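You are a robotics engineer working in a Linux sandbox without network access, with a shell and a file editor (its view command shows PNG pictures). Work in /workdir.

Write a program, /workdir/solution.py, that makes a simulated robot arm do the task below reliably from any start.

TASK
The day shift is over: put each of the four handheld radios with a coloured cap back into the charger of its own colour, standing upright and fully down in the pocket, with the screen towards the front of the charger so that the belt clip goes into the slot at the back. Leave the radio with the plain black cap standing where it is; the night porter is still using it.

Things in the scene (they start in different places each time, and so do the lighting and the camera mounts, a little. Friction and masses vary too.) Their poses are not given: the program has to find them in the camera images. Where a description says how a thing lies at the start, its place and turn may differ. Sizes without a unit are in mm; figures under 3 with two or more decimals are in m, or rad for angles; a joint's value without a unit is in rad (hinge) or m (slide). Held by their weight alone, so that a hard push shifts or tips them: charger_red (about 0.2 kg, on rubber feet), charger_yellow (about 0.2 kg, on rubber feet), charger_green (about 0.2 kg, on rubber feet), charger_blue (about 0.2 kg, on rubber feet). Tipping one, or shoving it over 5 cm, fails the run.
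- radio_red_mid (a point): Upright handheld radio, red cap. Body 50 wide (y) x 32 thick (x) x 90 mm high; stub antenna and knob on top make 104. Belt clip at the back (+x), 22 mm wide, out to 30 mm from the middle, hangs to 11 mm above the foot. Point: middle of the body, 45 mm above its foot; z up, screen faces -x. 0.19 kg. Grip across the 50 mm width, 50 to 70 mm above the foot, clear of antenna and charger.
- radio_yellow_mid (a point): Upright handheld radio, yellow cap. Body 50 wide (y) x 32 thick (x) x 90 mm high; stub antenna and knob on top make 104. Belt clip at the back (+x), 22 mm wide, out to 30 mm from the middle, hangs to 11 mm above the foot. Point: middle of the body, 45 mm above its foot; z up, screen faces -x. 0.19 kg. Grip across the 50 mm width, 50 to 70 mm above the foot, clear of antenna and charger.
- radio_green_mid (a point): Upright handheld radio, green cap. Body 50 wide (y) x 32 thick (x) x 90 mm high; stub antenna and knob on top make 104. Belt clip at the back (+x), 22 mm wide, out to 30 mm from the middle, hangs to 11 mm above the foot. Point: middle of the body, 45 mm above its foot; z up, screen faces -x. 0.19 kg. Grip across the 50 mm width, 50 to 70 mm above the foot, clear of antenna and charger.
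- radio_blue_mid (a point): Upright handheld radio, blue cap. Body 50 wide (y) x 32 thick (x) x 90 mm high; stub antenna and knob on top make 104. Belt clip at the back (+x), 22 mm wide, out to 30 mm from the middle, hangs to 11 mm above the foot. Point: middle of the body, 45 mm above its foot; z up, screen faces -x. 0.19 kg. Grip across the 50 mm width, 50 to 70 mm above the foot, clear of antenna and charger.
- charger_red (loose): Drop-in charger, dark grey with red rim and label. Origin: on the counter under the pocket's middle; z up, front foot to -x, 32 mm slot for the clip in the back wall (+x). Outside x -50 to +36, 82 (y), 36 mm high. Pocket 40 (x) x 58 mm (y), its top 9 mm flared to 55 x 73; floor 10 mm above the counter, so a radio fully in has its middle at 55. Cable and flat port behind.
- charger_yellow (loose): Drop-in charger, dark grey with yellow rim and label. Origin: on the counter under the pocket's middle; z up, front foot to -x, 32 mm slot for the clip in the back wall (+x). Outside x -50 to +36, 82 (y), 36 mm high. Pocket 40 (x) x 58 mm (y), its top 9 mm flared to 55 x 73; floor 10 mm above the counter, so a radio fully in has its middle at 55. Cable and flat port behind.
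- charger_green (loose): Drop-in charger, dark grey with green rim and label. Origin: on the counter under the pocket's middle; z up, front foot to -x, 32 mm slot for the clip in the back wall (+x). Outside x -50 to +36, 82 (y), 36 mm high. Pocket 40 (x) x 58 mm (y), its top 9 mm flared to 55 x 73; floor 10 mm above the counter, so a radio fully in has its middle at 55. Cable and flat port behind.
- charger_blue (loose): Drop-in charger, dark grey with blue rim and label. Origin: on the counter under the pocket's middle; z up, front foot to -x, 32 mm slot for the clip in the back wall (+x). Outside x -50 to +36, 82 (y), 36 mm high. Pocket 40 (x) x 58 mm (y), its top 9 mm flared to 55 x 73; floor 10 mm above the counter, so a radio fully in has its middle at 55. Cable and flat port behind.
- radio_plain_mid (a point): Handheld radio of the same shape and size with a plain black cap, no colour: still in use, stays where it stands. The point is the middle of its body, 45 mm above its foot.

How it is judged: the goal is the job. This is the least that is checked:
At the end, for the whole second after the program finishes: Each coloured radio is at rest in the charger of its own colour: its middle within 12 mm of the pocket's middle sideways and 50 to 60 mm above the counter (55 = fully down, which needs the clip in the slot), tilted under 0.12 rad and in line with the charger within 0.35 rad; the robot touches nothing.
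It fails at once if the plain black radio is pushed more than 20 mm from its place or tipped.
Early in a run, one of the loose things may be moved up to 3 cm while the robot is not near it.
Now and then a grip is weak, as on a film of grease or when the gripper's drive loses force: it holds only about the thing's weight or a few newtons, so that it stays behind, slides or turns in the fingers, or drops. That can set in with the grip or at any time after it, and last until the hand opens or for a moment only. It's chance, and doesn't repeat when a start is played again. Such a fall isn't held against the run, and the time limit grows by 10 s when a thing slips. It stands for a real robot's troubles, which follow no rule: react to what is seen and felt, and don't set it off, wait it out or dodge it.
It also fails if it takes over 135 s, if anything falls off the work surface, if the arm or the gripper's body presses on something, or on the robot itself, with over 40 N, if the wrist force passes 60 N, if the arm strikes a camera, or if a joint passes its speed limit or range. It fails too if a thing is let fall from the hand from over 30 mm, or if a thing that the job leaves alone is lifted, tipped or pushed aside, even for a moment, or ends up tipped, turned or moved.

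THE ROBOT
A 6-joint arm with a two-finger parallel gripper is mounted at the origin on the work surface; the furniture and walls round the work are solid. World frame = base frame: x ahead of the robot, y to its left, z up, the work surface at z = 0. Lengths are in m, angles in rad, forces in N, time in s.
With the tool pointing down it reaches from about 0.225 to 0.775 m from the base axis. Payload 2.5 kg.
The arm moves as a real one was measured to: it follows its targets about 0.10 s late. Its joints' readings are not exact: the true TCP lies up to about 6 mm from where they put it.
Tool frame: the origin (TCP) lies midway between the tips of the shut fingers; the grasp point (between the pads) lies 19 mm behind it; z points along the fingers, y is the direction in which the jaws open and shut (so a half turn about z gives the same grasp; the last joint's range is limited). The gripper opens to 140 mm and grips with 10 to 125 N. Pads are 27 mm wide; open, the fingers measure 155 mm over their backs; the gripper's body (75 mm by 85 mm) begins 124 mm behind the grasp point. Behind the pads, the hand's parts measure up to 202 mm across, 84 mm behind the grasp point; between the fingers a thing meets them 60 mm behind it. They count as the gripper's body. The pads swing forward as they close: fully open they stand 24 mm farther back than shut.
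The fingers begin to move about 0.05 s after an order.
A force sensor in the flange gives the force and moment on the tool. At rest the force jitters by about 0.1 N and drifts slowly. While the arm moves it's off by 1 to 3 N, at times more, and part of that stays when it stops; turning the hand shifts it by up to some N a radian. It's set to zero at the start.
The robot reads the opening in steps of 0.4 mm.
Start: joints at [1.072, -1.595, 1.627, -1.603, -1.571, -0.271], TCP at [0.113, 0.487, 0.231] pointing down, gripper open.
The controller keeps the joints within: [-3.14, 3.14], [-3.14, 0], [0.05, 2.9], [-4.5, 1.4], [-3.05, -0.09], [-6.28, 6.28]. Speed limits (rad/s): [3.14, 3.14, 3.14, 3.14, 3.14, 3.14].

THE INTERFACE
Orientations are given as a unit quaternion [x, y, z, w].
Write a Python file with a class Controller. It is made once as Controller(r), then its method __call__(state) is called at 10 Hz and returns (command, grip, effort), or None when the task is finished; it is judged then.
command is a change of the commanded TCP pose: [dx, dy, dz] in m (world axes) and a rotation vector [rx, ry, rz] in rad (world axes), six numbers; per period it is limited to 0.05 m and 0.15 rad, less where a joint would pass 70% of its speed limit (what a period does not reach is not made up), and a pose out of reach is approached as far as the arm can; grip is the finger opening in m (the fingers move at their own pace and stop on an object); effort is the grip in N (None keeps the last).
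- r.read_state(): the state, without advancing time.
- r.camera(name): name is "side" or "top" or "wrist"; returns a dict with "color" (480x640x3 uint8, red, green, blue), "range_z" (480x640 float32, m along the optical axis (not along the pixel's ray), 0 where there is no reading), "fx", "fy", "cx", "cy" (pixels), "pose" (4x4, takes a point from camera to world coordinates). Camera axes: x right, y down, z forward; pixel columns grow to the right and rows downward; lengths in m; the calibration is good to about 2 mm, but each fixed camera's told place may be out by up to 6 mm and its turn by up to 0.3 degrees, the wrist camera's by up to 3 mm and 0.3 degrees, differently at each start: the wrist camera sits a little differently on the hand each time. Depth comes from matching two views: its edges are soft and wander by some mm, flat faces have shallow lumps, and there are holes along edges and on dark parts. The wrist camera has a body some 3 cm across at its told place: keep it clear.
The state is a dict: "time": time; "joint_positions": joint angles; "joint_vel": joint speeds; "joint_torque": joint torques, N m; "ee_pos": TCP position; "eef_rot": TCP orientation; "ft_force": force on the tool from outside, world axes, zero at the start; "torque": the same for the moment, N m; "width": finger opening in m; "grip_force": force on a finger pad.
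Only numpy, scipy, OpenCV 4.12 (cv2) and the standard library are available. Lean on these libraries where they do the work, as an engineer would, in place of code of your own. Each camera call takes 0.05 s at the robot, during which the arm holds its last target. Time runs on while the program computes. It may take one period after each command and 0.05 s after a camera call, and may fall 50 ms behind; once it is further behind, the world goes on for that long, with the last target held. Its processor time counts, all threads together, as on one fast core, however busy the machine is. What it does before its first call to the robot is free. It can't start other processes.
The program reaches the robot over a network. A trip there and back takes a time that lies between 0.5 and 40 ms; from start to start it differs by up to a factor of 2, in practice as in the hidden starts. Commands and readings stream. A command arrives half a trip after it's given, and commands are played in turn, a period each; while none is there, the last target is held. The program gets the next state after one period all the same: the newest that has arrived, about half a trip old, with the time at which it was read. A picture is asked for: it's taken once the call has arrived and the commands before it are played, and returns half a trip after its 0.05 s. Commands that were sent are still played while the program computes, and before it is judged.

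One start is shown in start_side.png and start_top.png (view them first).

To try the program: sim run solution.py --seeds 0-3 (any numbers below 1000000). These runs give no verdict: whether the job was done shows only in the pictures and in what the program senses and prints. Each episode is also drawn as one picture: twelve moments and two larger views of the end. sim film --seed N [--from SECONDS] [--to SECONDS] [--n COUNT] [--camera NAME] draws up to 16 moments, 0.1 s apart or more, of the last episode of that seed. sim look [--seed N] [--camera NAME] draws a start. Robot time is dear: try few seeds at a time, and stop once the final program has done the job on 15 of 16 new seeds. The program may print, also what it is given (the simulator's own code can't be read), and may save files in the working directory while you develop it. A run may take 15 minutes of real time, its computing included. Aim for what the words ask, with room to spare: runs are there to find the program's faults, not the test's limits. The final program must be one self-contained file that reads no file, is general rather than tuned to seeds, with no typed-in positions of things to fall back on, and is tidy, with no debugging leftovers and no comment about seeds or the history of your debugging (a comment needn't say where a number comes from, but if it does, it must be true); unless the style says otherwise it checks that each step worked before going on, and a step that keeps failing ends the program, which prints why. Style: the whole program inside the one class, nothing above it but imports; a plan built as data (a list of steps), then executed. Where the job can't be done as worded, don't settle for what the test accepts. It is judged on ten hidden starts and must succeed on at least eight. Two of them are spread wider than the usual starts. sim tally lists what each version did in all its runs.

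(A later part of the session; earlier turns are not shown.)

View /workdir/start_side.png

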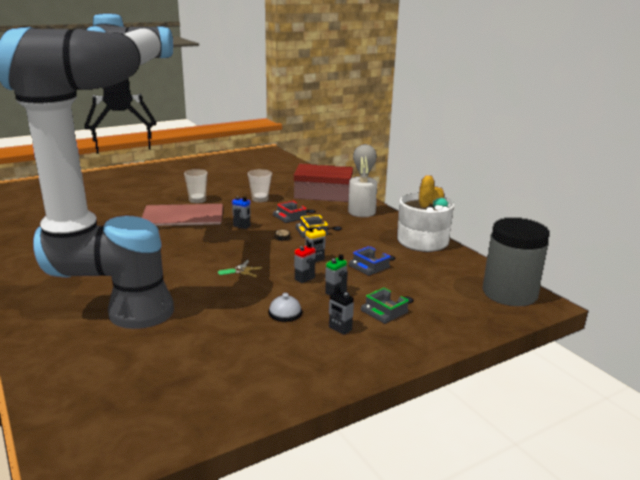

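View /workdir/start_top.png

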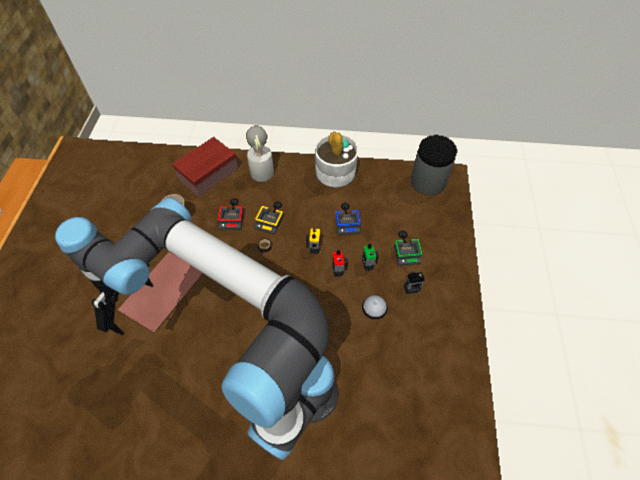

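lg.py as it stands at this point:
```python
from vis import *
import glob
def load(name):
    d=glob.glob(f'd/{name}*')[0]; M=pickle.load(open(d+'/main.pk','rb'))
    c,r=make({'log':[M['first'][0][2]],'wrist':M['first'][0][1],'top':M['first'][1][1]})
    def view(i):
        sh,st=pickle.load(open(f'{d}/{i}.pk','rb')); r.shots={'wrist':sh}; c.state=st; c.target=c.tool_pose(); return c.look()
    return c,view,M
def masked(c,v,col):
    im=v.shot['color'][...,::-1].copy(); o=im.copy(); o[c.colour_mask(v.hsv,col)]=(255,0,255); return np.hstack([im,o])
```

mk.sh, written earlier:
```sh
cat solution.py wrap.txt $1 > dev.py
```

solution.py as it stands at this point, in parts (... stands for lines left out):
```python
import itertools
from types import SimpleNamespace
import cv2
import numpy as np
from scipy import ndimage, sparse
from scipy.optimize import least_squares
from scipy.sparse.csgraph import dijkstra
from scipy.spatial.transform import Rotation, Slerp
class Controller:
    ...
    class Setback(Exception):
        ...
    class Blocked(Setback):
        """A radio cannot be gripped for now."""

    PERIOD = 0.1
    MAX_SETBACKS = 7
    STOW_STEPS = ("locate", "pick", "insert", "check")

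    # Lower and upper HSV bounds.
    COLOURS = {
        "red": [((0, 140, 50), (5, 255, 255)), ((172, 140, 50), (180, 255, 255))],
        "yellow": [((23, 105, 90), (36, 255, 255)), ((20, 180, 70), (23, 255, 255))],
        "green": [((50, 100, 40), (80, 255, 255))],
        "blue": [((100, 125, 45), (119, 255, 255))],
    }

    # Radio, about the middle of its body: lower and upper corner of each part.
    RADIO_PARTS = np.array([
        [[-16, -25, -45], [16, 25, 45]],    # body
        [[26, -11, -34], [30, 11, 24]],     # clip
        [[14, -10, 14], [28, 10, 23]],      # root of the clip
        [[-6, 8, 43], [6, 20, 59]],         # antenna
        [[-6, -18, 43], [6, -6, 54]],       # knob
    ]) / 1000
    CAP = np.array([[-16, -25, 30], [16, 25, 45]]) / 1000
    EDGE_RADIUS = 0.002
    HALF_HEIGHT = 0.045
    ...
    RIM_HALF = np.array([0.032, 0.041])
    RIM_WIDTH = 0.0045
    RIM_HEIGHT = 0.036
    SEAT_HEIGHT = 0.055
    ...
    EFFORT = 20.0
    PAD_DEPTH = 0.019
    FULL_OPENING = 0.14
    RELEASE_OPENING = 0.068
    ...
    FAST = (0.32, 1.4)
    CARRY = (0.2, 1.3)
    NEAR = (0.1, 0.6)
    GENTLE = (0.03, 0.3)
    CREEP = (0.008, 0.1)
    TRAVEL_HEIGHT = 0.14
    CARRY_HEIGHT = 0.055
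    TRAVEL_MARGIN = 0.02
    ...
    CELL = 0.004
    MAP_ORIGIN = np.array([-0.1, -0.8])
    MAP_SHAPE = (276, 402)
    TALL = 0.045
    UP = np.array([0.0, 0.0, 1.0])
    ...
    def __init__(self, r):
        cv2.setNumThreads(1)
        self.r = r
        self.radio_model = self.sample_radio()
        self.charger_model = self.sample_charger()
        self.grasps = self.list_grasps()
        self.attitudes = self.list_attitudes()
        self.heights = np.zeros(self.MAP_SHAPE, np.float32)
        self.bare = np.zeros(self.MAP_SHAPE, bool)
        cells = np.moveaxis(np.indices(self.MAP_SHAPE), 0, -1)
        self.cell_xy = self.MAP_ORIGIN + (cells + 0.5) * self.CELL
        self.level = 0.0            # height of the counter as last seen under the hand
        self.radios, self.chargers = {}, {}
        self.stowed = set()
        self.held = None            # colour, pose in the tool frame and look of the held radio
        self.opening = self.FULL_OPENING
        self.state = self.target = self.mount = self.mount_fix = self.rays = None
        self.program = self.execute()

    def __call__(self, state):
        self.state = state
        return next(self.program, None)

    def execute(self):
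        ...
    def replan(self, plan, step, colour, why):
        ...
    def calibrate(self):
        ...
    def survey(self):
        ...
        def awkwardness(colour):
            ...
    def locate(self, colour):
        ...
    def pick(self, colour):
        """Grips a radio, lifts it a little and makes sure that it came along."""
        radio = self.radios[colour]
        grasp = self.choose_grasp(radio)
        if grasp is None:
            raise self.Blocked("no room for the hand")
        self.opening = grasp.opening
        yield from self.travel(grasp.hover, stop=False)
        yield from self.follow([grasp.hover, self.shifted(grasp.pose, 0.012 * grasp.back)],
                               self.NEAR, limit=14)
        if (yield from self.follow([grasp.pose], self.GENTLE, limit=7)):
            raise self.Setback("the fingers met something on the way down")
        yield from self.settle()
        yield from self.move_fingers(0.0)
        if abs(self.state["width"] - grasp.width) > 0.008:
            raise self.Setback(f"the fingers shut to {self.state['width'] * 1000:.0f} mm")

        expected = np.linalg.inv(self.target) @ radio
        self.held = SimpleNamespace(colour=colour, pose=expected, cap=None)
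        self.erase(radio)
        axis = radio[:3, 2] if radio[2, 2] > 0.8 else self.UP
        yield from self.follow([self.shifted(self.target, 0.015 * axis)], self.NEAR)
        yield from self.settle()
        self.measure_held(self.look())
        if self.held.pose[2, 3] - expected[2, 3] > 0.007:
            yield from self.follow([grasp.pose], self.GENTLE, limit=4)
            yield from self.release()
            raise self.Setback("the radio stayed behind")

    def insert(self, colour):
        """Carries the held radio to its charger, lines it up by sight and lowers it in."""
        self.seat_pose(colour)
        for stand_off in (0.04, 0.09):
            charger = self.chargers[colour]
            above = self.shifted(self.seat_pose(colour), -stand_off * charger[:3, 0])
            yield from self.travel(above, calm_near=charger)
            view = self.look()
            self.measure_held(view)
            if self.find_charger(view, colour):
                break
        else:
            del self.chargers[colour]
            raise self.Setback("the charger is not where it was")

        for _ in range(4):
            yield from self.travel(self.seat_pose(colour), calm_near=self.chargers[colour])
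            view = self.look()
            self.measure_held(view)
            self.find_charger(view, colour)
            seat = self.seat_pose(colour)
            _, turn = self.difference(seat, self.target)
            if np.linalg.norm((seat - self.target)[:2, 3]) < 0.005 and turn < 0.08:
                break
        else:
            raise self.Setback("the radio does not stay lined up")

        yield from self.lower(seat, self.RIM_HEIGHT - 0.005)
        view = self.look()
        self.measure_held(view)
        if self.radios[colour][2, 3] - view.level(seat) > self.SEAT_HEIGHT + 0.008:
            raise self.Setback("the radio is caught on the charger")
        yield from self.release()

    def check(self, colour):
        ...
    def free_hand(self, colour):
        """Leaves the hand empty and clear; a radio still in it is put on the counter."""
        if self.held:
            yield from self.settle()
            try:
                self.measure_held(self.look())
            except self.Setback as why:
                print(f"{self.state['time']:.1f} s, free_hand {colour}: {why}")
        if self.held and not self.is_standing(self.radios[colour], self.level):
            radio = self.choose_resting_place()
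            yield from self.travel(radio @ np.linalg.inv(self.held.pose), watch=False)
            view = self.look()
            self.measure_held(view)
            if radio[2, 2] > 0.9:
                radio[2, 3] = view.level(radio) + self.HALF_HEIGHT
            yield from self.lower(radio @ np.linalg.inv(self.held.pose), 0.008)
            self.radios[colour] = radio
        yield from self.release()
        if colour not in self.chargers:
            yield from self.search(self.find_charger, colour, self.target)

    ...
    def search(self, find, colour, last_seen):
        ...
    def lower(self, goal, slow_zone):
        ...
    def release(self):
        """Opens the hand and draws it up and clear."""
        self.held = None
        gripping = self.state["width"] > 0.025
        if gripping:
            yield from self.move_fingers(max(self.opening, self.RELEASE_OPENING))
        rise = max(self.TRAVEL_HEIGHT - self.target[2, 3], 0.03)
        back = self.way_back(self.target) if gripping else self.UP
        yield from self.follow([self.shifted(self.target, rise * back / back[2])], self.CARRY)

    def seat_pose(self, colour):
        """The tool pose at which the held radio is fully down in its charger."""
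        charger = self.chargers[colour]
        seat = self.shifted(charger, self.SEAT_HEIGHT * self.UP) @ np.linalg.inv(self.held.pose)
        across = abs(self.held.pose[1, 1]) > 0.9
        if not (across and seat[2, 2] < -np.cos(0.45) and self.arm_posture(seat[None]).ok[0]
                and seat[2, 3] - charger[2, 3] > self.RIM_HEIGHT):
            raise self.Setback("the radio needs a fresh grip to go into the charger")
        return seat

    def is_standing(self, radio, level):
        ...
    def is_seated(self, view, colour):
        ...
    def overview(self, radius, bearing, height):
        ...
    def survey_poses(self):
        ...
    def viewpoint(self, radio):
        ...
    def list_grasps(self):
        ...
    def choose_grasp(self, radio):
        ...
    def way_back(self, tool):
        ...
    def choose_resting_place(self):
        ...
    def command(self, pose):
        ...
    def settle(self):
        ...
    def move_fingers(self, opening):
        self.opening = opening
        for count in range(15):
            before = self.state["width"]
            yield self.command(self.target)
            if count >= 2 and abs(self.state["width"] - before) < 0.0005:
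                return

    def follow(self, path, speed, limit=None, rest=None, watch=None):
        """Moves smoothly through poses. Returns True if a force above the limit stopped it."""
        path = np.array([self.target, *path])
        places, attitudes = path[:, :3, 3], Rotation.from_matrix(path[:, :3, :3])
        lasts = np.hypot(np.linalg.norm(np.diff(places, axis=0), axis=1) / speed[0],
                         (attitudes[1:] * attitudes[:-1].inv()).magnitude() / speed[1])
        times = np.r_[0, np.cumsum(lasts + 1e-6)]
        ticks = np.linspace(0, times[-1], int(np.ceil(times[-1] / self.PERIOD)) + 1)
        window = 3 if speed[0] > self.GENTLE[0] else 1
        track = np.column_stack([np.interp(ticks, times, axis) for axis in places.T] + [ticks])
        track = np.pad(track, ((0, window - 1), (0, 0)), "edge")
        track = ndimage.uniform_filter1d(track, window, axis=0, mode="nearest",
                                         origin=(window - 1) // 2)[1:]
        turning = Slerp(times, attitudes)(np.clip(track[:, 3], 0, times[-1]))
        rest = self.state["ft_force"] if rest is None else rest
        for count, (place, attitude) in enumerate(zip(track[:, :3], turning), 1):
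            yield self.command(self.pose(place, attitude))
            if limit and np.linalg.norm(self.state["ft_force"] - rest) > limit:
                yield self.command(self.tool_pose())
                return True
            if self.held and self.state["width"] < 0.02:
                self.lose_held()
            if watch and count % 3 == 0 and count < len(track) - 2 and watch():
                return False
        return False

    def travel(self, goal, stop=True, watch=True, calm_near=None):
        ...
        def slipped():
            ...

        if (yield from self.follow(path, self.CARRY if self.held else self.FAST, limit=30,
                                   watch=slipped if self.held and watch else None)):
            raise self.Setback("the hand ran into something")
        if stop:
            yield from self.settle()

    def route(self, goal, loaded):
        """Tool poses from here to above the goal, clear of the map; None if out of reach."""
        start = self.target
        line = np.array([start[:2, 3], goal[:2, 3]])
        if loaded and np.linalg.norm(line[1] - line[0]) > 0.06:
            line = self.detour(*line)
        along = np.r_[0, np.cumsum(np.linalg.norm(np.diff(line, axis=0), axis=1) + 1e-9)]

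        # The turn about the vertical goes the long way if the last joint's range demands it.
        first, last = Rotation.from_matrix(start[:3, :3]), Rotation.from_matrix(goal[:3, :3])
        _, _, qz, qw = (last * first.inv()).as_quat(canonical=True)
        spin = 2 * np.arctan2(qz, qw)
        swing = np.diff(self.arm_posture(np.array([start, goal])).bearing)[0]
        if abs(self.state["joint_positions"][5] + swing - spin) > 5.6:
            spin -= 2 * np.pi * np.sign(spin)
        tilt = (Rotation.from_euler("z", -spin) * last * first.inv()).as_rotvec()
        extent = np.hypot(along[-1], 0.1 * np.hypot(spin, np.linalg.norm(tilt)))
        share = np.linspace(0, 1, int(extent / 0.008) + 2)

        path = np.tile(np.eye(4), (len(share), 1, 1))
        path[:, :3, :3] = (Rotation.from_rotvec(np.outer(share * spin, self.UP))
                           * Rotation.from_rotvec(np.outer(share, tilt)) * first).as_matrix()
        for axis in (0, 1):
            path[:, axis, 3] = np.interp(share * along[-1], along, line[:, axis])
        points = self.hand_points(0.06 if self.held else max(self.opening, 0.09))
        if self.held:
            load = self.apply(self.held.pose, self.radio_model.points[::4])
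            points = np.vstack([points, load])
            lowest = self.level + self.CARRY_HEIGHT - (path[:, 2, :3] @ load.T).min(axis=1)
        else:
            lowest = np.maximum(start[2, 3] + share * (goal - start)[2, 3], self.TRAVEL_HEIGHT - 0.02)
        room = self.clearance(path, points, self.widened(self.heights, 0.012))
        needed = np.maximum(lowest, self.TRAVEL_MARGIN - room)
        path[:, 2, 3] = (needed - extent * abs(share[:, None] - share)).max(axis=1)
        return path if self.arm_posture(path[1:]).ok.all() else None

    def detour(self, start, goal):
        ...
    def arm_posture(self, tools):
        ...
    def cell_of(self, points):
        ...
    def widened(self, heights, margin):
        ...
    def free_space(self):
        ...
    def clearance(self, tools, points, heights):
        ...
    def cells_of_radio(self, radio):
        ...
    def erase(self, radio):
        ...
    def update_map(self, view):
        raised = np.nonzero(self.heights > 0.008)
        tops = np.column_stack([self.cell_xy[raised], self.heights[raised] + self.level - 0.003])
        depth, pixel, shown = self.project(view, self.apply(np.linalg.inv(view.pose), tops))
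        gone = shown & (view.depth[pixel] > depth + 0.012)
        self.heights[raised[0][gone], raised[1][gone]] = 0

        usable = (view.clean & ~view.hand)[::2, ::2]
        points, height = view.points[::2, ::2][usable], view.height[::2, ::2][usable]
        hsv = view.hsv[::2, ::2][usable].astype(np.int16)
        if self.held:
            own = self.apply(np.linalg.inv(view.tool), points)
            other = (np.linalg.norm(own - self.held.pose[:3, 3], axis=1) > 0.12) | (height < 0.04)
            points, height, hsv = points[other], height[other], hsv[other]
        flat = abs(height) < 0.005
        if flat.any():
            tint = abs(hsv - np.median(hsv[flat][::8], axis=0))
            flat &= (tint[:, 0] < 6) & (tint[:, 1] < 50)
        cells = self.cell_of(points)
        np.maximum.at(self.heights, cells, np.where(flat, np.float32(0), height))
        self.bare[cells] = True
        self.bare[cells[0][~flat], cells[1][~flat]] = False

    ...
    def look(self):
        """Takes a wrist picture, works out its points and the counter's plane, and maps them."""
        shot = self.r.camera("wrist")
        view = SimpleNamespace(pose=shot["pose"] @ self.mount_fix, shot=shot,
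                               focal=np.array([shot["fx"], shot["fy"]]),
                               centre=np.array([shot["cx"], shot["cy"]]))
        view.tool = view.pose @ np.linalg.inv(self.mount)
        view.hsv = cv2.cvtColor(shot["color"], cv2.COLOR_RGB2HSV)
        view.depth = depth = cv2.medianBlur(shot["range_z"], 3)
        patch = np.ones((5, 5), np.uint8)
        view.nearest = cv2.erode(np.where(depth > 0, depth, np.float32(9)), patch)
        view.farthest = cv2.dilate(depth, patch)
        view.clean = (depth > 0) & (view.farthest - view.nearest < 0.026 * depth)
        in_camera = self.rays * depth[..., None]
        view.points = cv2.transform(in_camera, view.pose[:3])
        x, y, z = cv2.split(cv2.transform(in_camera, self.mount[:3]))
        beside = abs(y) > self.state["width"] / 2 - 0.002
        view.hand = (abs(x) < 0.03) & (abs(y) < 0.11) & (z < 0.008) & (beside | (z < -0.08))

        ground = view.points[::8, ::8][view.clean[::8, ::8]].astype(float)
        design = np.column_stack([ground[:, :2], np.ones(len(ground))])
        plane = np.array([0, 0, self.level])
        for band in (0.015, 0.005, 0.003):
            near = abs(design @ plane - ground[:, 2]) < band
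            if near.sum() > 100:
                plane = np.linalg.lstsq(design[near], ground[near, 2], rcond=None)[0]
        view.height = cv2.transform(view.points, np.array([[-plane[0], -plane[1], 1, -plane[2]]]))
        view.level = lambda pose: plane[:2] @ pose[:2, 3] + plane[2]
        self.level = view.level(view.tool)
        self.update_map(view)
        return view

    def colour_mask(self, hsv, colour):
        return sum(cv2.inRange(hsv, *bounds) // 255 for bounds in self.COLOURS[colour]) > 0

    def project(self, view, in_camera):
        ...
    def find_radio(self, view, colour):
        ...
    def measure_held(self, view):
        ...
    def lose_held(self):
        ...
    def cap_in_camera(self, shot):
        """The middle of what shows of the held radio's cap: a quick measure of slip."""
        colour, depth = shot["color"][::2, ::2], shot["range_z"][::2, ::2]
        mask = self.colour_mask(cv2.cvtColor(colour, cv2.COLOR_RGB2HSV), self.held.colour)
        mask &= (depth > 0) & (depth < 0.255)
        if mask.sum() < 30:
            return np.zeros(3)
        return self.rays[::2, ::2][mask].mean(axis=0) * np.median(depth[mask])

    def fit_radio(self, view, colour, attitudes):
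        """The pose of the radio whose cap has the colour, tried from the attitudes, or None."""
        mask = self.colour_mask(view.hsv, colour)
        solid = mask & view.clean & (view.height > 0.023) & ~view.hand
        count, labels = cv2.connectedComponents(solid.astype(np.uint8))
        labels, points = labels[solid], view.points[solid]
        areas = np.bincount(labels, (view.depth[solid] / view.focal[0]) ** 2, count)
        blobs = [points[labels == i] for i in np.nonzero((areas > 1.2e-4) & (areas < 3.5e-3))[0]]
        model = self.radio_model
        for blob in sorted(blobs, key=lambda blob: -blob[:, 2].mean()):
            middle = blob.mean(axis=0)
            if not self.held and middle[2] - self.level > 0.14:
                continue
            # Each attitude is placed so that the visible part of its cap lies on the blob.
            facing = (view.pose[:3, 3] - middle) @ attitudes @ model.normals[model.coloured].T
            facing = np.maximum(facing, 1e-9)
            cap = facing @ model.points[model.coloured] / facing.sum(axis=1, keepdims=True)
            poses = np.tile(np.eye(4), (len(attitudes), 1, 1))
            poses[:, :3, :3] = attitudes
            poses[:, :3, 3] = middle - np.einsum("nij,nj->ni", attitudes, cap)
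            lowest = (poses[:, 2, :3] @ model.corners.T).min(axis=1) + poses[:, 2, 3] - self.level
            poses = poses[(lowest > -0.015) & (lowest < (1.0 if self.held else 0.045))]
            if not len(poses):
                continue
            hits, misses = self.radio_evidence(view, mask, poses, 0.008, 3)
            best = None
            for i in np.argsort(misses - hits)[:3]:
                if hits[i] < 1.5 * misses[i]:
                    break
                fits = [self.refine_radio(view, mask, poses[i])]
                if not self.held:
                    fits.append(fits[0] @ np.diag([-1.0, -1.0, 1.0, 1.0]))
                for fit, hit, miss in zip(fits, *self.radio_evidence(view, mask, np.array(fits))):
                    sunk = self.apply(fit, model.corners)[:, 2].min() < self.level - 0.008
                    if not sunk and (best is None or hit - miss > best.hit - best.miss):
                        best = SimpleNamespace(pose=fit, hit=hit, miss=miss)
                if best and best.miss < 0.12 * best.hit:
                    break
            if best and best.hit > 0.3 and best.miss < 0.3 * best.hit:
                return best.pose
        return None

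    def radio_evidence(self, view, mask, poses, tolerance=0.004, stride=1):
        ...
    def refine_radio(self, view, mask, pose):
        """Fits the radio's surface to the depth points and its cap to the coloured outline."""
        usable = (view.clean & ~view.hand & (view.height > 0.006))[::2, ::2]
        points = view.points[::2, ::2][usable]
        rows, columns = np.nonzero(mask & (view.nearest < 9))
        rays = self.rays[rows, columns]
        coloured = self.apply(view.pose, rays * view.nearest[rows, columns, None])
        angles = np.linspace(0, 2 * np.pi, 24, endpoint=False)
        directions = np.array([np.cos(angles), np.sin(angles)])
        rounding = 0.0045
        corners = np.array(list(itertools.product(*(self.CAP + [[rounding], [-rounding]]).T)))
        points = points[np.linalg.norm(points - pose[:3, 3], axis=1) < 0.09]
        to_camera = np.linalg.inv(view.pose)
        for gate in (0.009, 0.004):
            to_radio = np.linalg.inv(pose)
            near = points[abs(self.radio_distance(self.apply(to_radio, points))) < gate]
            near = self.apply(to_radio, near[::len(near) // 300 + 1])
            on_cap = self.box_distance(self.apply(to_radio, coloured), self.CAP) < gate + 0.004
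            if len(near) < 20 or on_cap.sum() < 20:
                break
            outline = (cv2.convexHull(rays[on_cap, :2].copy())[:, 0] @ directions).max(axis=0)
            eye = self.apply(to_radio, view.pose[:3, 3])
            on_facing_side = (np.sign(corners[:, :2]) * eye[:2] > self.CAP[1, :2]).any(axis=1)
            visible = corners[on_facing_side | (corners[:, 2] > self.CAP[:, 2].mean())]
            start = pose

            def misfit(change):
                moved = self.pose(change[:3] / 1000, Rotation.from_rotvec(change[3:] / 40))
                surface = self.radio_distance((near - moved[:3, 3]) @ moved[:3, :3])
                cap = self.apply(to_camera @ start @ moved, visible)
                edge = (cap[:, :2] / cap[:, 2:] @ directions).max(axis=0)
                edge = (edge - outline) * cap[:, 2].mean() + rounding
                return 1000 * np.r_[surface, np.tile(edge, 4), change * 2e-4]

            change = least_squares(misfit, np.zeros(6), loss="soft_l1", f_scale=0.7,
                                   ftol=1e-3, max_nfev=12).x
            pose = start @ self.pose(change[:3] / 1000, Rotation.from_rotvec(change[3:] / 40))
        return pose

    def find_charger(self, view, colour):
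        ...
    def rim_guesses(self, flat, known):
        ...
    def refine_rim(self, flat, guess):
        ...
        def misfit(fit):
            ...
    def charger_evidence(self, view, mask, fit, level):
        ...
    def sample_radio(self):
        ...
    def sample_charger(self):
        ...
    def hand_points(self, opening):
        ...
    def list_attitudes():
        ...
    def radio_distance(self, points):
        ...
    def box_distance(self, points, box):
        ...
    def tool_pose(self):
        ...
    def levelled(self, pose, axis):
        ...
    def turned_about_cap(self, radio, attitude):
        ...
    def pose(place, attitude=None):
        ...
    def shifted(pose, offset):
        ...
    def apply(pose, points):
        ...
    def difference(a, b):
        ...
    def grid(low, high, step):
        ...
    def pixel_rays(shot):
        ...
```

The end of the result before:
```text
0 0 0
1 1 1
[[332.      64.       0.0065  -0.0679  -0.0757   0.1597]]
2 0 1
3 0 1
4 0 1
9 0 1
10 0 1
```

```bash
cd /workdir; cat > ed.py <<'E'
s=open('solution.py').read()
def rep(a,b):
    global s
    assert s.count(a)==1,(s.count(a),a)
    s=s.replace(a,b)
def between(a,b,new):
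    global s
    i=s.index(a); j=s.index(b,i); s=s[:i]+new+s[j:]
def save(): open('solution.py','w').write(s)
E
python3 - <<'E'
import ed
from ed import rep,between,save
between("    # Lower and upper HSV","    # Radio, about",'''    # Lower and upper HSV bounds; the last pair of each colour is for glare.
    COLOURS = {
        "red": [((0, 140, 50), (5, 255, 255)), ((172, 140, 50), (180, 255, 255)),
                ((0, 75, 240), (6, 255, 255))],
        "yellow": [((23, 105, 90), (36, 255, 255)), ((20, 180, 70), (23, 255, 255)),
                   ((27, 60, 245), (36, 255, 255))],
        "green": [((50, 100, 40), (80, 255, 255)), ((50, 60, 235), (84, 255, 255))],
        "blue": [((100, 125, 45), (119, 255, 255)), ((88, 70, 240), (119, 255, 255))],
    }

''')
rep("""            above = self.shifted(self.seat_pose(colour), -stand_off * charger[:3, 0])
            yield from self.travel(above, calm_near=charger)
""","""            seat = self.seat_pose(colour)
            yield from self.travel(self.shifted(seat, -stand_off * seat[:3, 0]), charger)
""")
rep("self.travel(self.seat_pose(colour), calm_near=self.chargers[colour])","self.travel(self.seat_pose(colour), self.chargers[colour])")
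rep("self.travel(radio @ np.linalg.inv(self.held.pose), watch=False)","self.travel(radio @ np.linalg.inv(self.held.pose))")
rep("""        yield from self.travel(grasp.hover, stop=False)
""","""        yield from self.travel(grasp.hover)
""")
between("        self.held = None\n        gripping","    def seat_pose",'''        self.held = None
        back, rise = self.UP, self.TRAVEL_HEIGHT - self.target[2, 3]
        if self.opening == 0 and self.state["width"] > 0.025:
            yield from self.move_fingers(self.RELEASE_OPENING)
            back, rise = self.way_back(self.target), max(rise, 0.06)
        if rise > 0.005:
            yield from self.follow([self.shifted(self.target, rise * back / back[2])], self.CARRY)

''')
between("    def follow(","        path = np.array([self.target, *path])",'''    def follow(self, path, speed, limit=30, rest=None, watch=False):
        """Moves smoothly through poses. Returns what cut the move short: "force" above the
        limit, "slip" of a watched radio, or None."""
''')
between("            if limit and np.linalg","    def route(",'''            if np.linalg.norm(self.state["ft_force"] - rest) > limit:
                yield self.command(self.tool_pose())
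                return "force"
            if self.held and self.state["width"] < 0.02:
                self.lose_held()
            if watch and count % 3 == 0 and count < len(track) - 2:
                cap = self.cap_in_camera(self.r.camera("wrist"))
                if np.linalg.norm(cap - self.held.cap) > 0.004:
                    return "slip"
        return None

    def travel(self, goal, charger=None):
        """Moves to the goal, or as close above it as is clear. On the way to a charger the radio
        is watched, and a slip is a setback unless the charger is already at hand."""
        for alarms_left in range(4, -1, -1):
            path = self.route(goal, loaded=self.held is not None)
            if path is None:
                raise self.Setback("the way leads out of the arm's reach")
            cause = yield from self.follow(path, self.CARRY if self.held else self.FAST,
                                           watch=charger is not None and alarms_left > 0)
            yield from self.settle()
            if cause == "force":
                raise self.Setback("the hand ran into something")
            if cause is None:
                return
            before = self.held.pose
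            self.measure_held(self.look())
            slid = self.difference(before, self.held.pose)[0] > 0.004
            if slid and np.linalg.norm((self.target - charger)[:2, 3]) > 0.1:
                raise self.Setback("the radio slips in the fingers")

''')
rep("""        needed = np.maximum(lowest, self.TRAVEL_MARGIN - room)
        path[:, 2, 3] = (needed - extent * abs(share[:, None] - share)).max(axis=1)
""","""        ramps = self.TRAVEL_MARGIN - room - 1.5 * extent * abs(share[:, None] - share)
        path[:, 2, 3] = np.maximum(lowest, ramps.max(axis=1))
""")
rep("""            lowest = np.maximum(start[2, 3] + share * (goal - start)[2, 3], self.TRAVEL_HEIGHT - 0.02)
""","""            lowest = np.maximum(start[2, 3] + share * (goal - start)[2, 3], 0.12)
""")
rep("usable = (view.clean & ~view.hand)[::2, ::2]\n        points, height","usable = (view.clean & ~view.hand_and_gap)[::2, ::2]\n        points, height")
rep("""        beside = abs(y) > self.state["width"] / 2 - 0.002
        view.hand = (abs(x) < 0.03) & (abs(y) < 0.11) & (z < 0.008) & (beside | (z < -0.08))
""","""        view.hand_and_gap = (abs(y) < 0.12) & (((abs(x) < 0.035) & (z < 0.008)) | (z < -0.12))
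        view.hand = view.hand_and_gap & ((abs(y) > self.state["width"] / 2 - 0.002) | (z < -0.08))
""")
rep("return sum(cv2.inRange(hsv, *bounds) // 255 for bounds in self.COLOURS[colour]) > 0","return np.any([cv2.inRange(hsv, *bounds) for bounds in self.COLOURS[colour]], axis=0)")
between("        mask &= (depth > 0) & (depth < 0.255)","    def fit_radio",'''        points = self.rays[::2, ::2][mask] * depth[mask, None]
        expected = self.apply(np.linalg.inv(self.mount) @ self.held.pose, self.CAP.mean(axis=0))
        points = points[np.linalg.norm(points - expected, axis=1) < 0.04]
        return points.mean(axis=0) if len(points) > 30 else np.zeros(3)

''')
rep("""        usable = (view.clean & ~view.hand & (view.height > 0.006))[::2, ::2]
""","""        # Around the foot of a raised or standing radio there may be a charger.
        floor = 0.04 if self.apply(pose, self.CAP)[:, 2].mean() - self.level > 0.07 else 0.006
        usable = (view.clean & ~view.hand & (view.height > floor))[::2, ::2]
""")
save()
E
python3 -c "
from lg import *
c,view,M=load('r15031')
for i,col in ((9,'blue'),(17,'yellow'),(23,'red'),(29,'green')):
    v=view(i); print(fmt(c.fit_radio(v,col,c.attitudes)))
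"; sh mk.sh; sim run dev.py --seeds 3-6
```

```text
[ 469.8 -399.7   51.7] ypr [ 5.4 -0.2  0.6]
[617.9 196.5  51.5] ypr [-13.7   0.6   0.2]
[533.6 442.2  51.5] ypr [19.   0.4  0.7]
[ 662.8 -186.8   51.7] ypr [12.9  0.1  0.7]
seed 3: ran (60.27 s, 0.38 s of it while the program computed)
  peaks (forces smoothed over 0.04 s; joint_speed as a share of its limit): {'wrist_N': 10.89, 'joint_speed': 0.48}
  printed:
    58.8 s: all four radios are in their chargers
    log r15261_1485
     20.15     SEATED green [-0.   1.  55.2] ypr [2.5 0.5 0.8]
     30.82     SEATED blue [-0.2  0.6 55.3] ypr [-0.1  0.6  0.9]
     45.09     SEATED yellow [ 0.9  1.  55.2] ypr [0.1 0.3 0.2]
     58.81     SEATED red [ 0.3  0.7 55.2] ypr [0.7 0.8 0.7]
seed 4: ran (64.06 s, 0.37 s of it while the program computed)
  peaks (forces smoothed over 0.04 s; joint_speed as a share of its limit): {'wrist_N': 10.69, 'joint_speed': 0.47}
  printed:
    62.7 s: all four radios are in their chargers
    log r15275_1491
     22.88     SEATED yellow [ 1.2  1.3 55.7] ypr [-2.8  1.2 -0.1]
     36.05     SEATED green [ 0.3  0.8 55.7] ypr [-0.5  0.9  0.9]
     48.70     SEATED red [-1.   0.5 55.7] ypr [-1.2  0.8  0.9]
     62.68     SEATED blue [-0.1  0.9 55.7] ypr [1.3 1.1 0.6]
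seed 5: ran (58.93 s, 0.23 s of it while the program computed)
  peaks (forces smoothed over 0.04 s; joint_speed as a share of its limit): {'wrist_N': 12.44, 'joint_speed': 0.39}
  printed:
    57.6 s: all four radios are in their chargers
    log r15268_1492
     20.23     SEATED red [ 0.2  0.1 55.4] ypr [-0.5  0.8  0.5]
     31.39     SEATED blue [-0.6  0.7 55.3] ypr [-1.   0.8  0.6]
     43.59     SEATED yellow [-1.2  0.7 55.4] ypr [-0.7  0.8  0.1]
     57.58     SEATED green [-0.4  0.2 55.4] ypr [-1.7  0.7  0.4]
seed 6: ran (67.16 s, 1.18 s of it while the program computed)
  peaks (forces smoothed over 0.04 s; joint_speed as a share of its limit): {'wrist_N': 10.65, 'joint_speed': 0.45}
  printed:
    26.9 s, pick green: the radio stayed behind
    65.7 s: all four radios are in their chargers
    log r15284_1490
     20.26     SEATED red [-0.5  0.7 55. ] ypr [-0.7  0.9  0.3]
     38.73     SEATED green [-1.4  1.6 55.1] ypr [1.4 0.7 0.9]
     51.88     SEATED blue [-1.3  0.8 55.1] ypr [-0.7  1.   0.8]
     64.01     SEATED yellow [-0.9  1.4 55.1] ypr [0.2 1.  0.7]
     65.65     SEATED red [-0.4  0.9 55. ] ypr [1.3 0.7 0.6]
seed 3 drawn, picture: /workdir/pics/film_10_3.png
seed 4 drawn, picture: /workdir/pics/film_10_4.png
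seed 5 drawn, picture: /workdir/pics/film_10_5.png
seed 6 drawn, picture: /workdir/pics/film_10_6.png
4 run
```

```bash
cd /workdir; cat > drop.txt <<'E'

Logged=Controller
class Controller(Logged):
    def __init__(s,r):
        super().__init__(r); s.done=set(); s.t0=None; s.left=0; s.rng=np.random.default_rng()
    def insert(s,c):
        if c not in s.done and len(s.done)<3:
            s.done.add(c); s.t0=s.state['time']+s.rng.uniform(.5,3.8)
        return (yield from super().insert(c))
    def __call__(s,st):
        o=super().__call__(st)
        if s.t0 and st['time']>s.t0:
            s.t0=None
            if s.held: s.left=3; s.say('INJECT')
        if o is not None and s.left:
            s.left-=1; o=(o[0],0.055,o[2])
        return o
E
sh mk.sh drop.txt; sim run dev.py --seeds 7-8
```

```text
seed 7: ran (98.15 s, 0.53 s of it while the program computed)
  peaks (forces smoothed over 0.04 s; joint_speed as a share of its limit): {'wrist_N': 9.13, 'joint_speed': 0.5}
  printed:
    15.9 s, insert blue: the radio slips in the fingers
    36.5 s, insert green: the radio needs a fresh grip to go into the charger
    36.6 s, free_hand green: the radio has dropped
    43.2 s, insert green: the radio needs a fresh grip to go into the charger
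    69.5 s, insert yellow: the radio is caught on the charger
    96.6 s: all four radios are in their chargers
    log r15450_1583
     26.91     SEATED blue [-1.4  1.  55.4] ypr [0.3 0.7 0.5]
     58.82     SEATED green [-0.7  1.  55.4] ypr [-0.7  0.5  0.3]
     83.17     SEATED yellow [-1.   0.5 55.5] ypr [0.7 0.8 0.9]
     96.62     SEATED red [ 0.2  1.2 55.5] ypr [-0.2  1.1  0.4]
seed 8: stopped at 155.01 s: out of time (155.01 s, 0.47 s of it while the program computed)
  peaks (forces smoothed over 0.04 s; joint_speed as a share of its limit): {'wrist_N': 46.75, 'joint_speed': 0.56}
  printed:
    12.1 s, pick red: the radio stayed behind
    18.5 s, insert red: the radio has dropped
    24.7 s, insert red: the radio needs a fresh grip to go into the charger
    50.1 s, insert green: the radio slips in the fingers
    71.0 s, insert blue: the radio has dropped
    80.0 s, locate blue: no steady sight of the radio
    103.8 s, locate blue: no steady sight of the radio
    115.8 s, locate blue: no steady sight of the radio
    log r15537_1584
     41.24     SEATED red [-1.   1.  54.8] ypr [2.1 0.7 0.4]
     62.52     SEATED green [ 0.2  0.7 54.9] ypr [-1.3  0.5  0.3]
    136.3 s, locate blue: no steady sight of the radio
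    149.4 s, locate blue: no steady sight of the radio
seed 7 drawn, picture: /workdir/pics/film_12_7.png
seed 8 drawn, picture: /workdir/pics/film_12_8.png
2 run
```

```bash
cd /workdir; sed -n '/INJECT/,$p' d/r15450*/ev.txt | cut -c1-130 | head -150; echo ======;  sed -n '/ 6[0-9].* insert blue/,$p' d/r15537*/ev.txt | cut -c1-130| head -60
```

View /workdir/pics/film_12_8.png

```text
 15.45 INJECT
 15.55     cap moved [-1.017 -1.659  9.92 ]
 15.92   look 6 level -3.2 tool [580.3  -8.2  90.9] ypr [  20.7    0.  -180. ] F [-0.256 -2.999 -0.191] grip 0.0
 15.92     cap moved [  0.939 -18.869  52.613]
 15.92     held [ 8.7  2.2 49.2] ypr [ -0.   0. 180.]
 15.92 SETBACK insert blue the radio slips in the fingers
 15.92 free_hand blue
 16.08   look 7 level -3.3 tool [580.3  -8.2  91. ] ypr [ 20.7  -0.  180. ] F [-0.587 -3.223  1.382] grip 19.3
 16.08     cap moved [-1.23  -1.077 -0.499]
 16.08     held [ 9.1  1.1 49.2] ypr [ -0.   0. 180.]
 16.08 release
 17.14 locate blue
 17.64   look 8 level -3.3 tool [561.2 -16.6 140.1] ypr [  20.6    0.  -180. ] F [ 0.608 -2.55   0.264] grip 0.0
 17.64     radio blue [588.8  -6.8  41.3] ypr [10.5  0.   0. ] [0.957 0.043]
 17.64 pick blue
 17.64     grasp (0.0, 0.07400000000000001, '[-0.  0. -6.] ypr [  0.   0. 180.]')
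 21.01   look 9 level -3.1 tool [588.7  -6.8  50.2] ypr [  10.5    0.  -180. ] F [-0.297 -3.042 -1.825] grip 20.0
 21.01     held [ 0.5 -0.2 -6.5] ypr [   0.    0. -180.]
 21.01 insert blue
 22.61   look 10 level -3.3 tool [609.9 105.6  92.7] ypr [-18.1   0.  180. ] F [-1.642 -4.501 -1.556] grip 20.2
 22.61     held [ 0.4 -0.2 -6.2] ypr [   0.    0. -180.]
 22.61     charger blue [667.6  99.9  -3.8] ypr [-18.6   0.    0. ]
 23.38   look 11 level -3.4 tool [667.   99.8  92.6] ypr [-18.6   0.  180. ] F [-2.166 -4.162 -1.794] grip 20.2
 23.38     held [ 0.8  0.6 -6.3] ypr [   0.    0. -180.]
 23.38     charger blue [668.1  98.4  -3.4] ypr [-18.   0.   0.]
 23.38 lower
 25.34   look 12 level -3.3 tool [667.4  99.2  45.6] ypr [-18.   0. 180.] F [-1.237 -4.    -0.64 ] grip 20.5
 25.34     held [ 0.4  0.4 -6.6] ypr [   0.    0. -180.]
 25.34 release
 26.41 check blue
 26.41 locate blue
 26.91   look 13 level -3.5 tool [639.3 108.  140.2] ypr [ -18.   -0. -180.] F [-1.126 -4.243  0.069] grip 0.0
 26.91     radio blue [666.3 101.   51.5] ypr [-18.5   0.7   0.5] [0.893 0.107]
 26.91     charger blue [667.3  99.5  -3.8] ypr [-18.8   0.    0. ]
 26.91     SEATED blue [-1.4  1.  55.4] ypr [0.3 0.7 0.5]
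 26.91 locate green
 29.77   look 14 level -3.4 tool [ 557.2 -250.1  140. ] ypr [ 140.5   -0.  -180. ] F [-3.005  1.923 -0.157] grip 0.0
 29.77     radio green [ 530.8 -231.7   41.7] ypr [142.   0.   0.] [0.935 0.065]
 29.77 pick green
 29.77     grasp (0.0, 0.07400000000000001, '[ 0.  0. -6.] ypr [  0.   0. 180.]')
 33.04   look 15 level -3.1 tool [ 530.7 -231.7   50.6] ypr [ 142.   -0. -180.] F [-2.692  1.709 -2.621] grip 20.5
 33.04     held [ 0.4 -0.3 -6. ] ypr [   0.    0. -180.]
 33.04 insert green
 36.16 INJECT
 36.46   look 16 level -3.3 tool [ 513.3 -353.3   92.9] ypr [ -10.7    0.  -180. ] F [-1.472 -3.617 -0.083] grip 0.0
 36.46     cap moved [-3.155 35.502 45.724]
 36.46     held [-25.3  -0.1  26.9] ypr [   0.    37.1 -180. ]
 36.46     charger green [ 549.6 -361.7   -3.7] ypr [-10.8   0.    0. ]
 36.46 SETBACK insert green the radio needs a fresh grip to go into the charger
 36.46 free_hand green
 36.62   look 17 level -3.3 tool [ 513.3 -353.3   92.9] ypr [ -10.7   -0.  -180. ] F [-1.37  -3.599  0.079] grip 0.0
 36.62 release
 37.69 locate green
 38.69   look 18 level -3.3 tool [ 439.6 -313.7  140. ] ypr [-35.5  -0.  180. ] F [-1.886 -4.59   0.069] grip 0.0
 38.69     radio green [ 432.1 -328.    12.5] ypr [-32.  -89.   15.8] [0.778 0.044]
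 39.36   look 19 level -3.2 tool [ 384.5 -291.8  140.2] ypr [-37.2  -0.  180. ] F [-2.654 -4.147 -0.083] grip 0.0
 39.36     radio green [ 432.3 -327.3   12.1] ypr [-59.7 -88.7  41.7] [0.811 0.011]
 39.36 pick green
 39.36     grasp (4.54, 0.07400000000000001, '[-0.9  0.   1.5] ypr [  0.  60. 180.]')
 43.23   look 20 level -3.2 tool [ 430.8 -326.8   26. ] ypr [ -18.5  -29.  -179. ] F [-3.035 -3.395 -1.597] grip 21.4
 43.23     held [ 1.9 -0.7  0.2] ypr [   0.   60. -180.]
 43.23 insert green
 43.23 SETBACK insert green the radio needs a fresh grip to go into the charger
 43.23 free_hand green
 43.39   look 21 level -3.2 tool [ 430.7 -326.7   26. ] ypr [ -18.5  -29.  -179. ] F [-3.248 -3.779 -1.611] grip 21.4
 43.39     held [ 1.8 -1.   0.2] ypr [   0.   60. -180.]
 45.56   look 22 level -1.0 tool [ 349.  -382.7   98.1] ypr [ -18.8   60.  -180. ] F [-0.227 -4.515 -4.626] grip 21.4
 45.56     held [ 2.1 -0.9  0.1] ypr [   0.   60. -180.]
 45.56 lower
 47.12 release
 48.12 locate green
 49.42   look 23 level -3.2 tool [ 321.6 -372.3  140.1] ypr [-18.9   0.  180. ] F [-1.001 -4.1    0.248] grip 0.0
 49.42     radio green [ 351.  -382.6   41.6] ypr [-18.4   0.    0. ] [0.935 0.065]
 49.42 pick green
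 49.42     grasp (0.0, 0.07400000000000001, '[-0.  0. -6.] ypr [  0.   0. 180.]')
 52.69   look 24 level -3.0 tool [ 351.  -382.5   50.5] ypr [ -18.4    0.  -180. ] F [-1.691 -4.182 -2.552] grip 20.1
 52.69     held [ 0.1 -0.3 -6.3] ypr [   0.    0. -180.]
 52.69 insert green
 54.46   look 25 level -3.3 tool [ 510.  -354.3   94.2] ypr [ -10.8    0.  -180. ] F [-1.545 -3.997 -2.052] grip 20.1
 54.46     held [ 0.1 -0.2 -6.3] ypr [   0.    0. -180.]
 54.46     charger green [ 549.8 -361.3   -3.6] ypr [-11.   0.   0.]
 55.28   look 26 level -3.4 tool [ 549.5 -361.4   92.5] ypr [ -11.    0. -180.] F [-1.326 -4.111 -1.715] grip 20.1
 55.28     held [ 0.7  0.9 -6.3] ypr [   0.    0. -180.]
 55.28     charger green [ 549.8 -362.4   -3.4] ypr [-10.5   0.    0. ]
 55.28 lower
 57.25   look 27 level -3.3 tool [ 549.3 -361.4   45.9] ypr [-10.5  -0.  180. ] F [-0.722 -4.346  0.828] grip 20.2
 57.25     held [ 0.2  0.4 -6.3] ypr [   0.    0. -180.]
 57.25 release
 58.32 check green
 58.32 locate green
 58.82   look 28 level -3.5 tool [ 520.1 -356.5  140.1] ypr [-10.5  -0.  180. ] F [-1.045 -3.839 -0.546] grip 0.0
 58.82     radio green [ 548.6 -360.3   51.7] ypr [-11.8   0.5   0.3] [0.935 0.065]
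 58.82     charger green [ 549.2 -361.4   -3.7] ypr [-11.1   0.    0. ]
 58.82     SEATED green [-0.7  1.  55.4] ypr [-0.7  0.5  0.3]
 58.82 locate yellow
 60.98   look 29 level -3.1 tool [430.1 -14.  140. ] ypr [ 85.1   0.  180. ] F [-0.009 -0.314 -0.042] grip 0.0
 60.98     radio yellow [432.5  17.1  42. ] ypr [84.3  0.   0. ] [0.925 0.075]
 60.98 pick yellow
 60.98     grasp (0.0, 0.07400000000000001, '[ 0.  0. -6.] ypr [  0.   0. 180.]')
 64.24   look 30 level -2.7 tool [432.4  17.1  50.8] ypr [  84.3   -0.  -180. ] F [ 0.053  0.255 -2.453] grip 20.0
 64.24     held [ 0.  -0.2 -6.2] ypr [  0.   0. 180.]
 64.24 insert yellow
 65.14 INJECT
 65.34     cap moved [  17.196  -29.021 -185.035]
 65.70   look 31 level -2.9 tool [446.5 -36.4  91.1] ypr [ 46.5  -0.  180. ] F [ 0.235 -1.66   0.823] grip 19.5
 65.70     cap moved [ 0.651 -9.495 54.531]
 65.70     held [-2.9  2.7 48.4] ypr [  0.   0. 180.]
 67.47   look 32 level -3.2 tool [481.8 -91.1 148.1] ypr [   2.    0. -180.] F [-1.09  -3.468 -1.517] grip 19.7
 67.47     held [-2.4  2.5 48.5] ypr [  0.   0. 180.]
 67.47     charger yellow [519.2 -87.7  -3.6] ypr [1.8 0.  0. ]
 68.28   look 33 level -3.3 tool [521.3 -85.  147.7] ypr [   1.8    0.  -180. ] F [-0.745 -3.799 -2.186] grip 19.7
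 68.28     held [-2.6  2.5 48.5] ypr [  0.   0. 180.]
 68.28     charger yellow [519.6 -88.7  -3.3] ypr [2. 0. 0.]
 68.28 lower
 69.55   look 34 level -3.2 tool [522.2 -86.3 119.7] ypr [  2.  -0. 180.] F [-0.189 -4.01  -1.583] grip 19.8
 69.55     held [-2.   2.  48.4] ypr [  0.   0. 180.]
 69.55 SETBACK insert yellow the radio is caught on the charger
 69.55 free_hand yellow
 69.72   look 35 level -3.2 tool [522.1 -86.3 119.7] ypr [  2.  -0. 180.] F [-0.023 -4.215 -1.537] grip 19.8
 69.72     held [-1.4  1.5 48.6] ypr [  0.   0. 180.]
 70.78   look 36 level -3.3 tool [ 527.2 -172.4  145.1] ypr [   2.    0. -180.] F [-0.616 -3.133 -1.898] grip 19.7
 70.78     held [-1.1  0.6 48.5] ypr [  0.   0. 180.]
 70.78 lower
 72.35 release
 73.35 locate yellow
 73.95   look 37 level -3.3 tool [ 496.1 -175.1  140.1] ypr [  2.  -0. 180.] F [-0.255 -4.024 -0.144] grip 0.0
 73.95     radio yellow [ 523.7 -171.9   41.5] ypr [22.5  0.   0. ] [0.925 0.075]
 73.95 pick yellow
 73.95     grasp (0.0, 0.07400000000000001, '[ 0.  0. -6.] ypr [  0.   0. 180.]')
 77.42   look 38 level -3.0 tool [ 523.7 -171.9   50.3] ypr [  22.5    0.  -180. ] F [ 0.176 -3.067 -2.156] grip 20.1
 77.42     held [ 0.4 -1.6 -6.5] ypr [  0.   0. 180.]
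 77.42 insert yellow
 78.81   look 39 level -3.1 tool [479.2 -91.7  93.1] ypr [   2.1    0.  -180. ] F [-0.699 -4.18  -1.55 ] grip 20.0
 78.81     held [-0.2 -0.2 -6.5] ypr [  0.   0. 180.]
 78.81     charger yellow [519.1 -86.5  -3.5] ypr [2.5 0.  0. ]
 79.63   look 40 level -3.1 tool [519.1 -86.6  92.9] ypr [   2.5    0.  -180. ] F [-1.118 -3.716 -1.934] grip 20.0
 79.63     held [ 0.7  0.7 -6.5] ypr [  0.   0. 180.]
 79.63     charger yellow [519.1 -87.7  -3.1] ypr [2.8 0.  0. ]
 79.63 lower
 81.60   look 41 level -3.0 tool [518.5 -87.1  46. ] ypr [  2.8  -0.  180. ] F [-0.107 -3.517  0.886] grip 20.2
 81.60     held [ 0.3  0.5 -6.5] ypr [  0.   0. 180.]
 81.60 release
 82.67 check yellow
 82.67 locate yellow
 83.17   look 42 level -3.2 tool [489.1 -89.1 140.1] ypr [  2.7  -0.  180. ] F [-0.827 -3.644  0.039] grip 0.0
 83.17     radio yellow [517.3 -86.   51.9] ypr [3.  0.8 0.9] [0.914 0.086]
 83.17     charger yellow [518.4 -86.5  -3.5] ypr [2.3 0.  0. ]
 83.17     SEATED yellow [-1.   0.5 55.5] ypr [0.7 0.8 0.9]
 83.17 locate red
 85.72   look 43 level -3.2 tool [416.6 246.6 140. ] ypr [-132.   -0. -180.] F [-5.537 -2.069 -0.052] grip 0.0
======
 67.95 insert blue
 70.31 INJECT
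 70.51     cap moved [  17.012  -28.434 -185.468]
 70.97   look 32 level -1.8 tool [ 610.3 -107.4   93.7] ypr [-13.8  -0.1 180. ] F [-1.217  9.154  8.097] grip 19.6
 70.97 SETBACK insert blue the radio has dropped
 70.97 free_hand blue
 70.97 release
 71.53 locate blue
 72.03   look 33 level -1.6 tool [ 581.9 -100.3  140.1] ypr [-13.8  -0.  180. ] F [-1.133  9.823 -0.354] grip 0.0
 72.03 search blue
 72.90   look 34 level -1.3 tool [561.7 -98.8 260.1] ypr [-10.   -5.8 180. ] F [-1.751  8.915 -0.775] grip 0.0
 73.76   look 35 level -1.1 tool [453.5 -79.7 260.2] ypr [-10.   -5.8 180. ] F [-1.385  8.932 -0.483] grip 0.0
 73.76     radio blue [622.1 -59.5  38.9] ypr [-12.5   4.8 -63.5] [0.851 0.101]
 74.82   look 36 level -1.5 tool [562.2 -53.8 139.9] ypr [  -5.5    0.  -180. ] F [-2.072  8.264 -0.05 ] grip 0.0
 74.82 search blue
 75.68   look 37 level -1.3 tool [572.3 -54.8 260. ] ypr [ -5.5  -5.7 180. ] F [-2.137  8.522 -0.994] grip 0.0
 75.68     radio blue [623.3 -61.6  39.3] ypr [-11.2   2.1 -63.8] [0.906 0.088]
 76.55   look 38 level -1.5 tool [563.6 -55.6 140. ] ypr [  -5.6    0.  -180. ] F [-1.635  8.576  0.408] grip 0.0
 76.55 search blue
 77.41   look 39 level -1.4 tool [573.6 -56.7 260. ] ypr [ -5.6  -5.7 180. ] F [-2.179  8.145 -1.405] grip 0.0
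 77.41     radio blue [623.6 -61.7  39.5] ypr [-10.5   2.5 -63.7] [0.875 0.119]
 78.27   look 40 level -1.5 tool [563.9 -55.8 140. ] ypr [  -5.6    0.  -180. ] F [-1.796  7.994 -0.191] grip 0.0
 78.27 search blue
 79.13   look 41 level -1.3 tool [573.9 -56.8 260. ] ypr [ -5.6  -5.7 180. ] F [-2.071  8.161 -1.008] grip 0.0
 80.00   look 42 level -1.1 tool [464.6 -46.  260.2] ypr [ -5.7  -5.8 180. ] F [-1.827  8.054 -0.8  ] grip 0.0
 80.00     radio blue [623.5 -60.   38.6] ypr [-11.    4.1 -64. ] [0.855 0.105]
 80.00 SETBACK locate blue no steady sight of the radio
 80.00 free_hand blue
 80.00 release
 80.00 locate blue
 80.96   look 43 level -1.5 tool [563.5 -54.2 139.9] ypr [  -5.5    0.  -180. ] F [-1.884  8.218  0.21 ] grip 0.0
 80.96 search blue
 81.83   look 44 level -1.4 tool [573.7 -55.2 260. ] ypr [ -5.5  -5.7 180. ] F [-2.117  8.16  -1.417] grip 0.0
 82.69   look 45 level -1.1 tool [464.4 -44.7 260.2] ypr [ -5.5  -5.8 180. ] F [-1.656  8.453 -0.144] grip 0.0
 82.69     radio blue [623.3 -60.2  38.7] ypr [-11.6   4.5 -64.1] [0.843 0.113]
 83.66   look 46 level -1.5 tool [563.4 -54.4 139.9] ypr [  -5.5    0.  -180. ] F [-2.257  8.579 -0.212] grip 0.0
 83.66 search blue
 84.52   look 47 level -1.4 tool [573.6 -55.4 260. ] ypr [ -5.5  -5.7 180. ] F [-2.207  8.759 -0.854] grip 0.0
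 85.38   look 48 level -1.1 tool [464.3 -44.8 260.2] ypr [ -5.5  -5.8 180. ] F [-1.727  7.963 -0.679] grip 0.0
 87.25   look 49 level -0.7 tool [382.5 322.  349.9] ypr [ 40.1  -5.7 180. ] F [-2.352  3.419 -0.802] grip 0.0
 88.62   look 50 level -0.7 tool [486.8 114.  349.9] ypr [ 13.2  -5.7 180. ] F [-2.705  6.623 -1.024] grip 0.0
 88.62     radio blue [625.8 -61.3  39. ] ypr [-11.1   3.4 -63.8] [0.777 0.195]
 90.08   look 51 level -1.5 tool [565.9 -55.4 139.9] ypr [  -5.6    0.  -180. ] F [-2.486  8.779  0.475] grip 0.0
 90.08 search blue
 90.94   look 52 level -1.3 tool [576.1 -56.5 260. ] ypr [ -5.6  -5.7 180. ] F [-2.272  8.516 -0.739] grip 0.0
 91.81   look 53 level -1.1 tool [466.7 -45.8 260.2] ypr [ -5.6  -5.8 180. ] F [-1.479  8.125 -0.665] grip 0.0
 93.67   look 54 level -0.7 tool [382.5 322.  349.9] ypr [ 40.1  -5.7 180. ] F [-2.329  3.022 -1.195] grip 0.0
 95.03   look 55 level -0.7 tool [486.8 114.  349.9] ypr [ 13.2  -5.7 180. ] F [-2.732  6.643 -0.678] grip 0.0
 96.29   look 56 level -0.7 tool [ 486.8 -113.9  349.9] ypr [-13.2  -5.7 180. ] F [-1.973  9.308 -0.859] grip 0.0
 96.29     radio blue [622.6 -60.1  39.5] ypr [-10.8   2.8 -63.8] [0.892 0.102]
 97.56   look 57 level -1.5 tool [562.8 -54.3 139.9] ypr [  -5.5    0.  -180. ] F [-1.848  8.258  0.475] grip 0.0
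 97.56 search blue
 98.42   look 58 level -1.4 tool [572.9 -55.3 260. ] ypr [ -5.5  -5.7 180. ] F [-2.588  7.911 -0.692] grip 0.0
 99.28   look 59 level -1.1 tool [463.6 -44.7 260.2] ypr [ -5.5  -5.8 180. ] F [-2.225  7.998 -0.478] grip 0.0
101.14   look 60 level -0.7 tool [382.5 322.  349.9] ypr [ 40.1  -5.7 180. ] F [-2.656  2.633 -0.978] grip 0.0
102.51   look 61 level -0.7 tool [486.8 114.  349.9] ypr [ 13.2  -5.7 180. ] F [-2.911  6.212 -0.759] grip 0.0
103.83   look 62 level -0.7 tool [ 486.8 -113.9  349.9] ypr [-13.2  -5.7 180. ] F [-1.791  9.771 -0.915] grip 0.0
103.83     radio blue [623.1 -60.   39.7] ypr [ -9.8   2.4 -63.7] [0.867 0.127]
103.83 SETBACK locate blue no steady sight of the radio
103.83 free_hand blue
```

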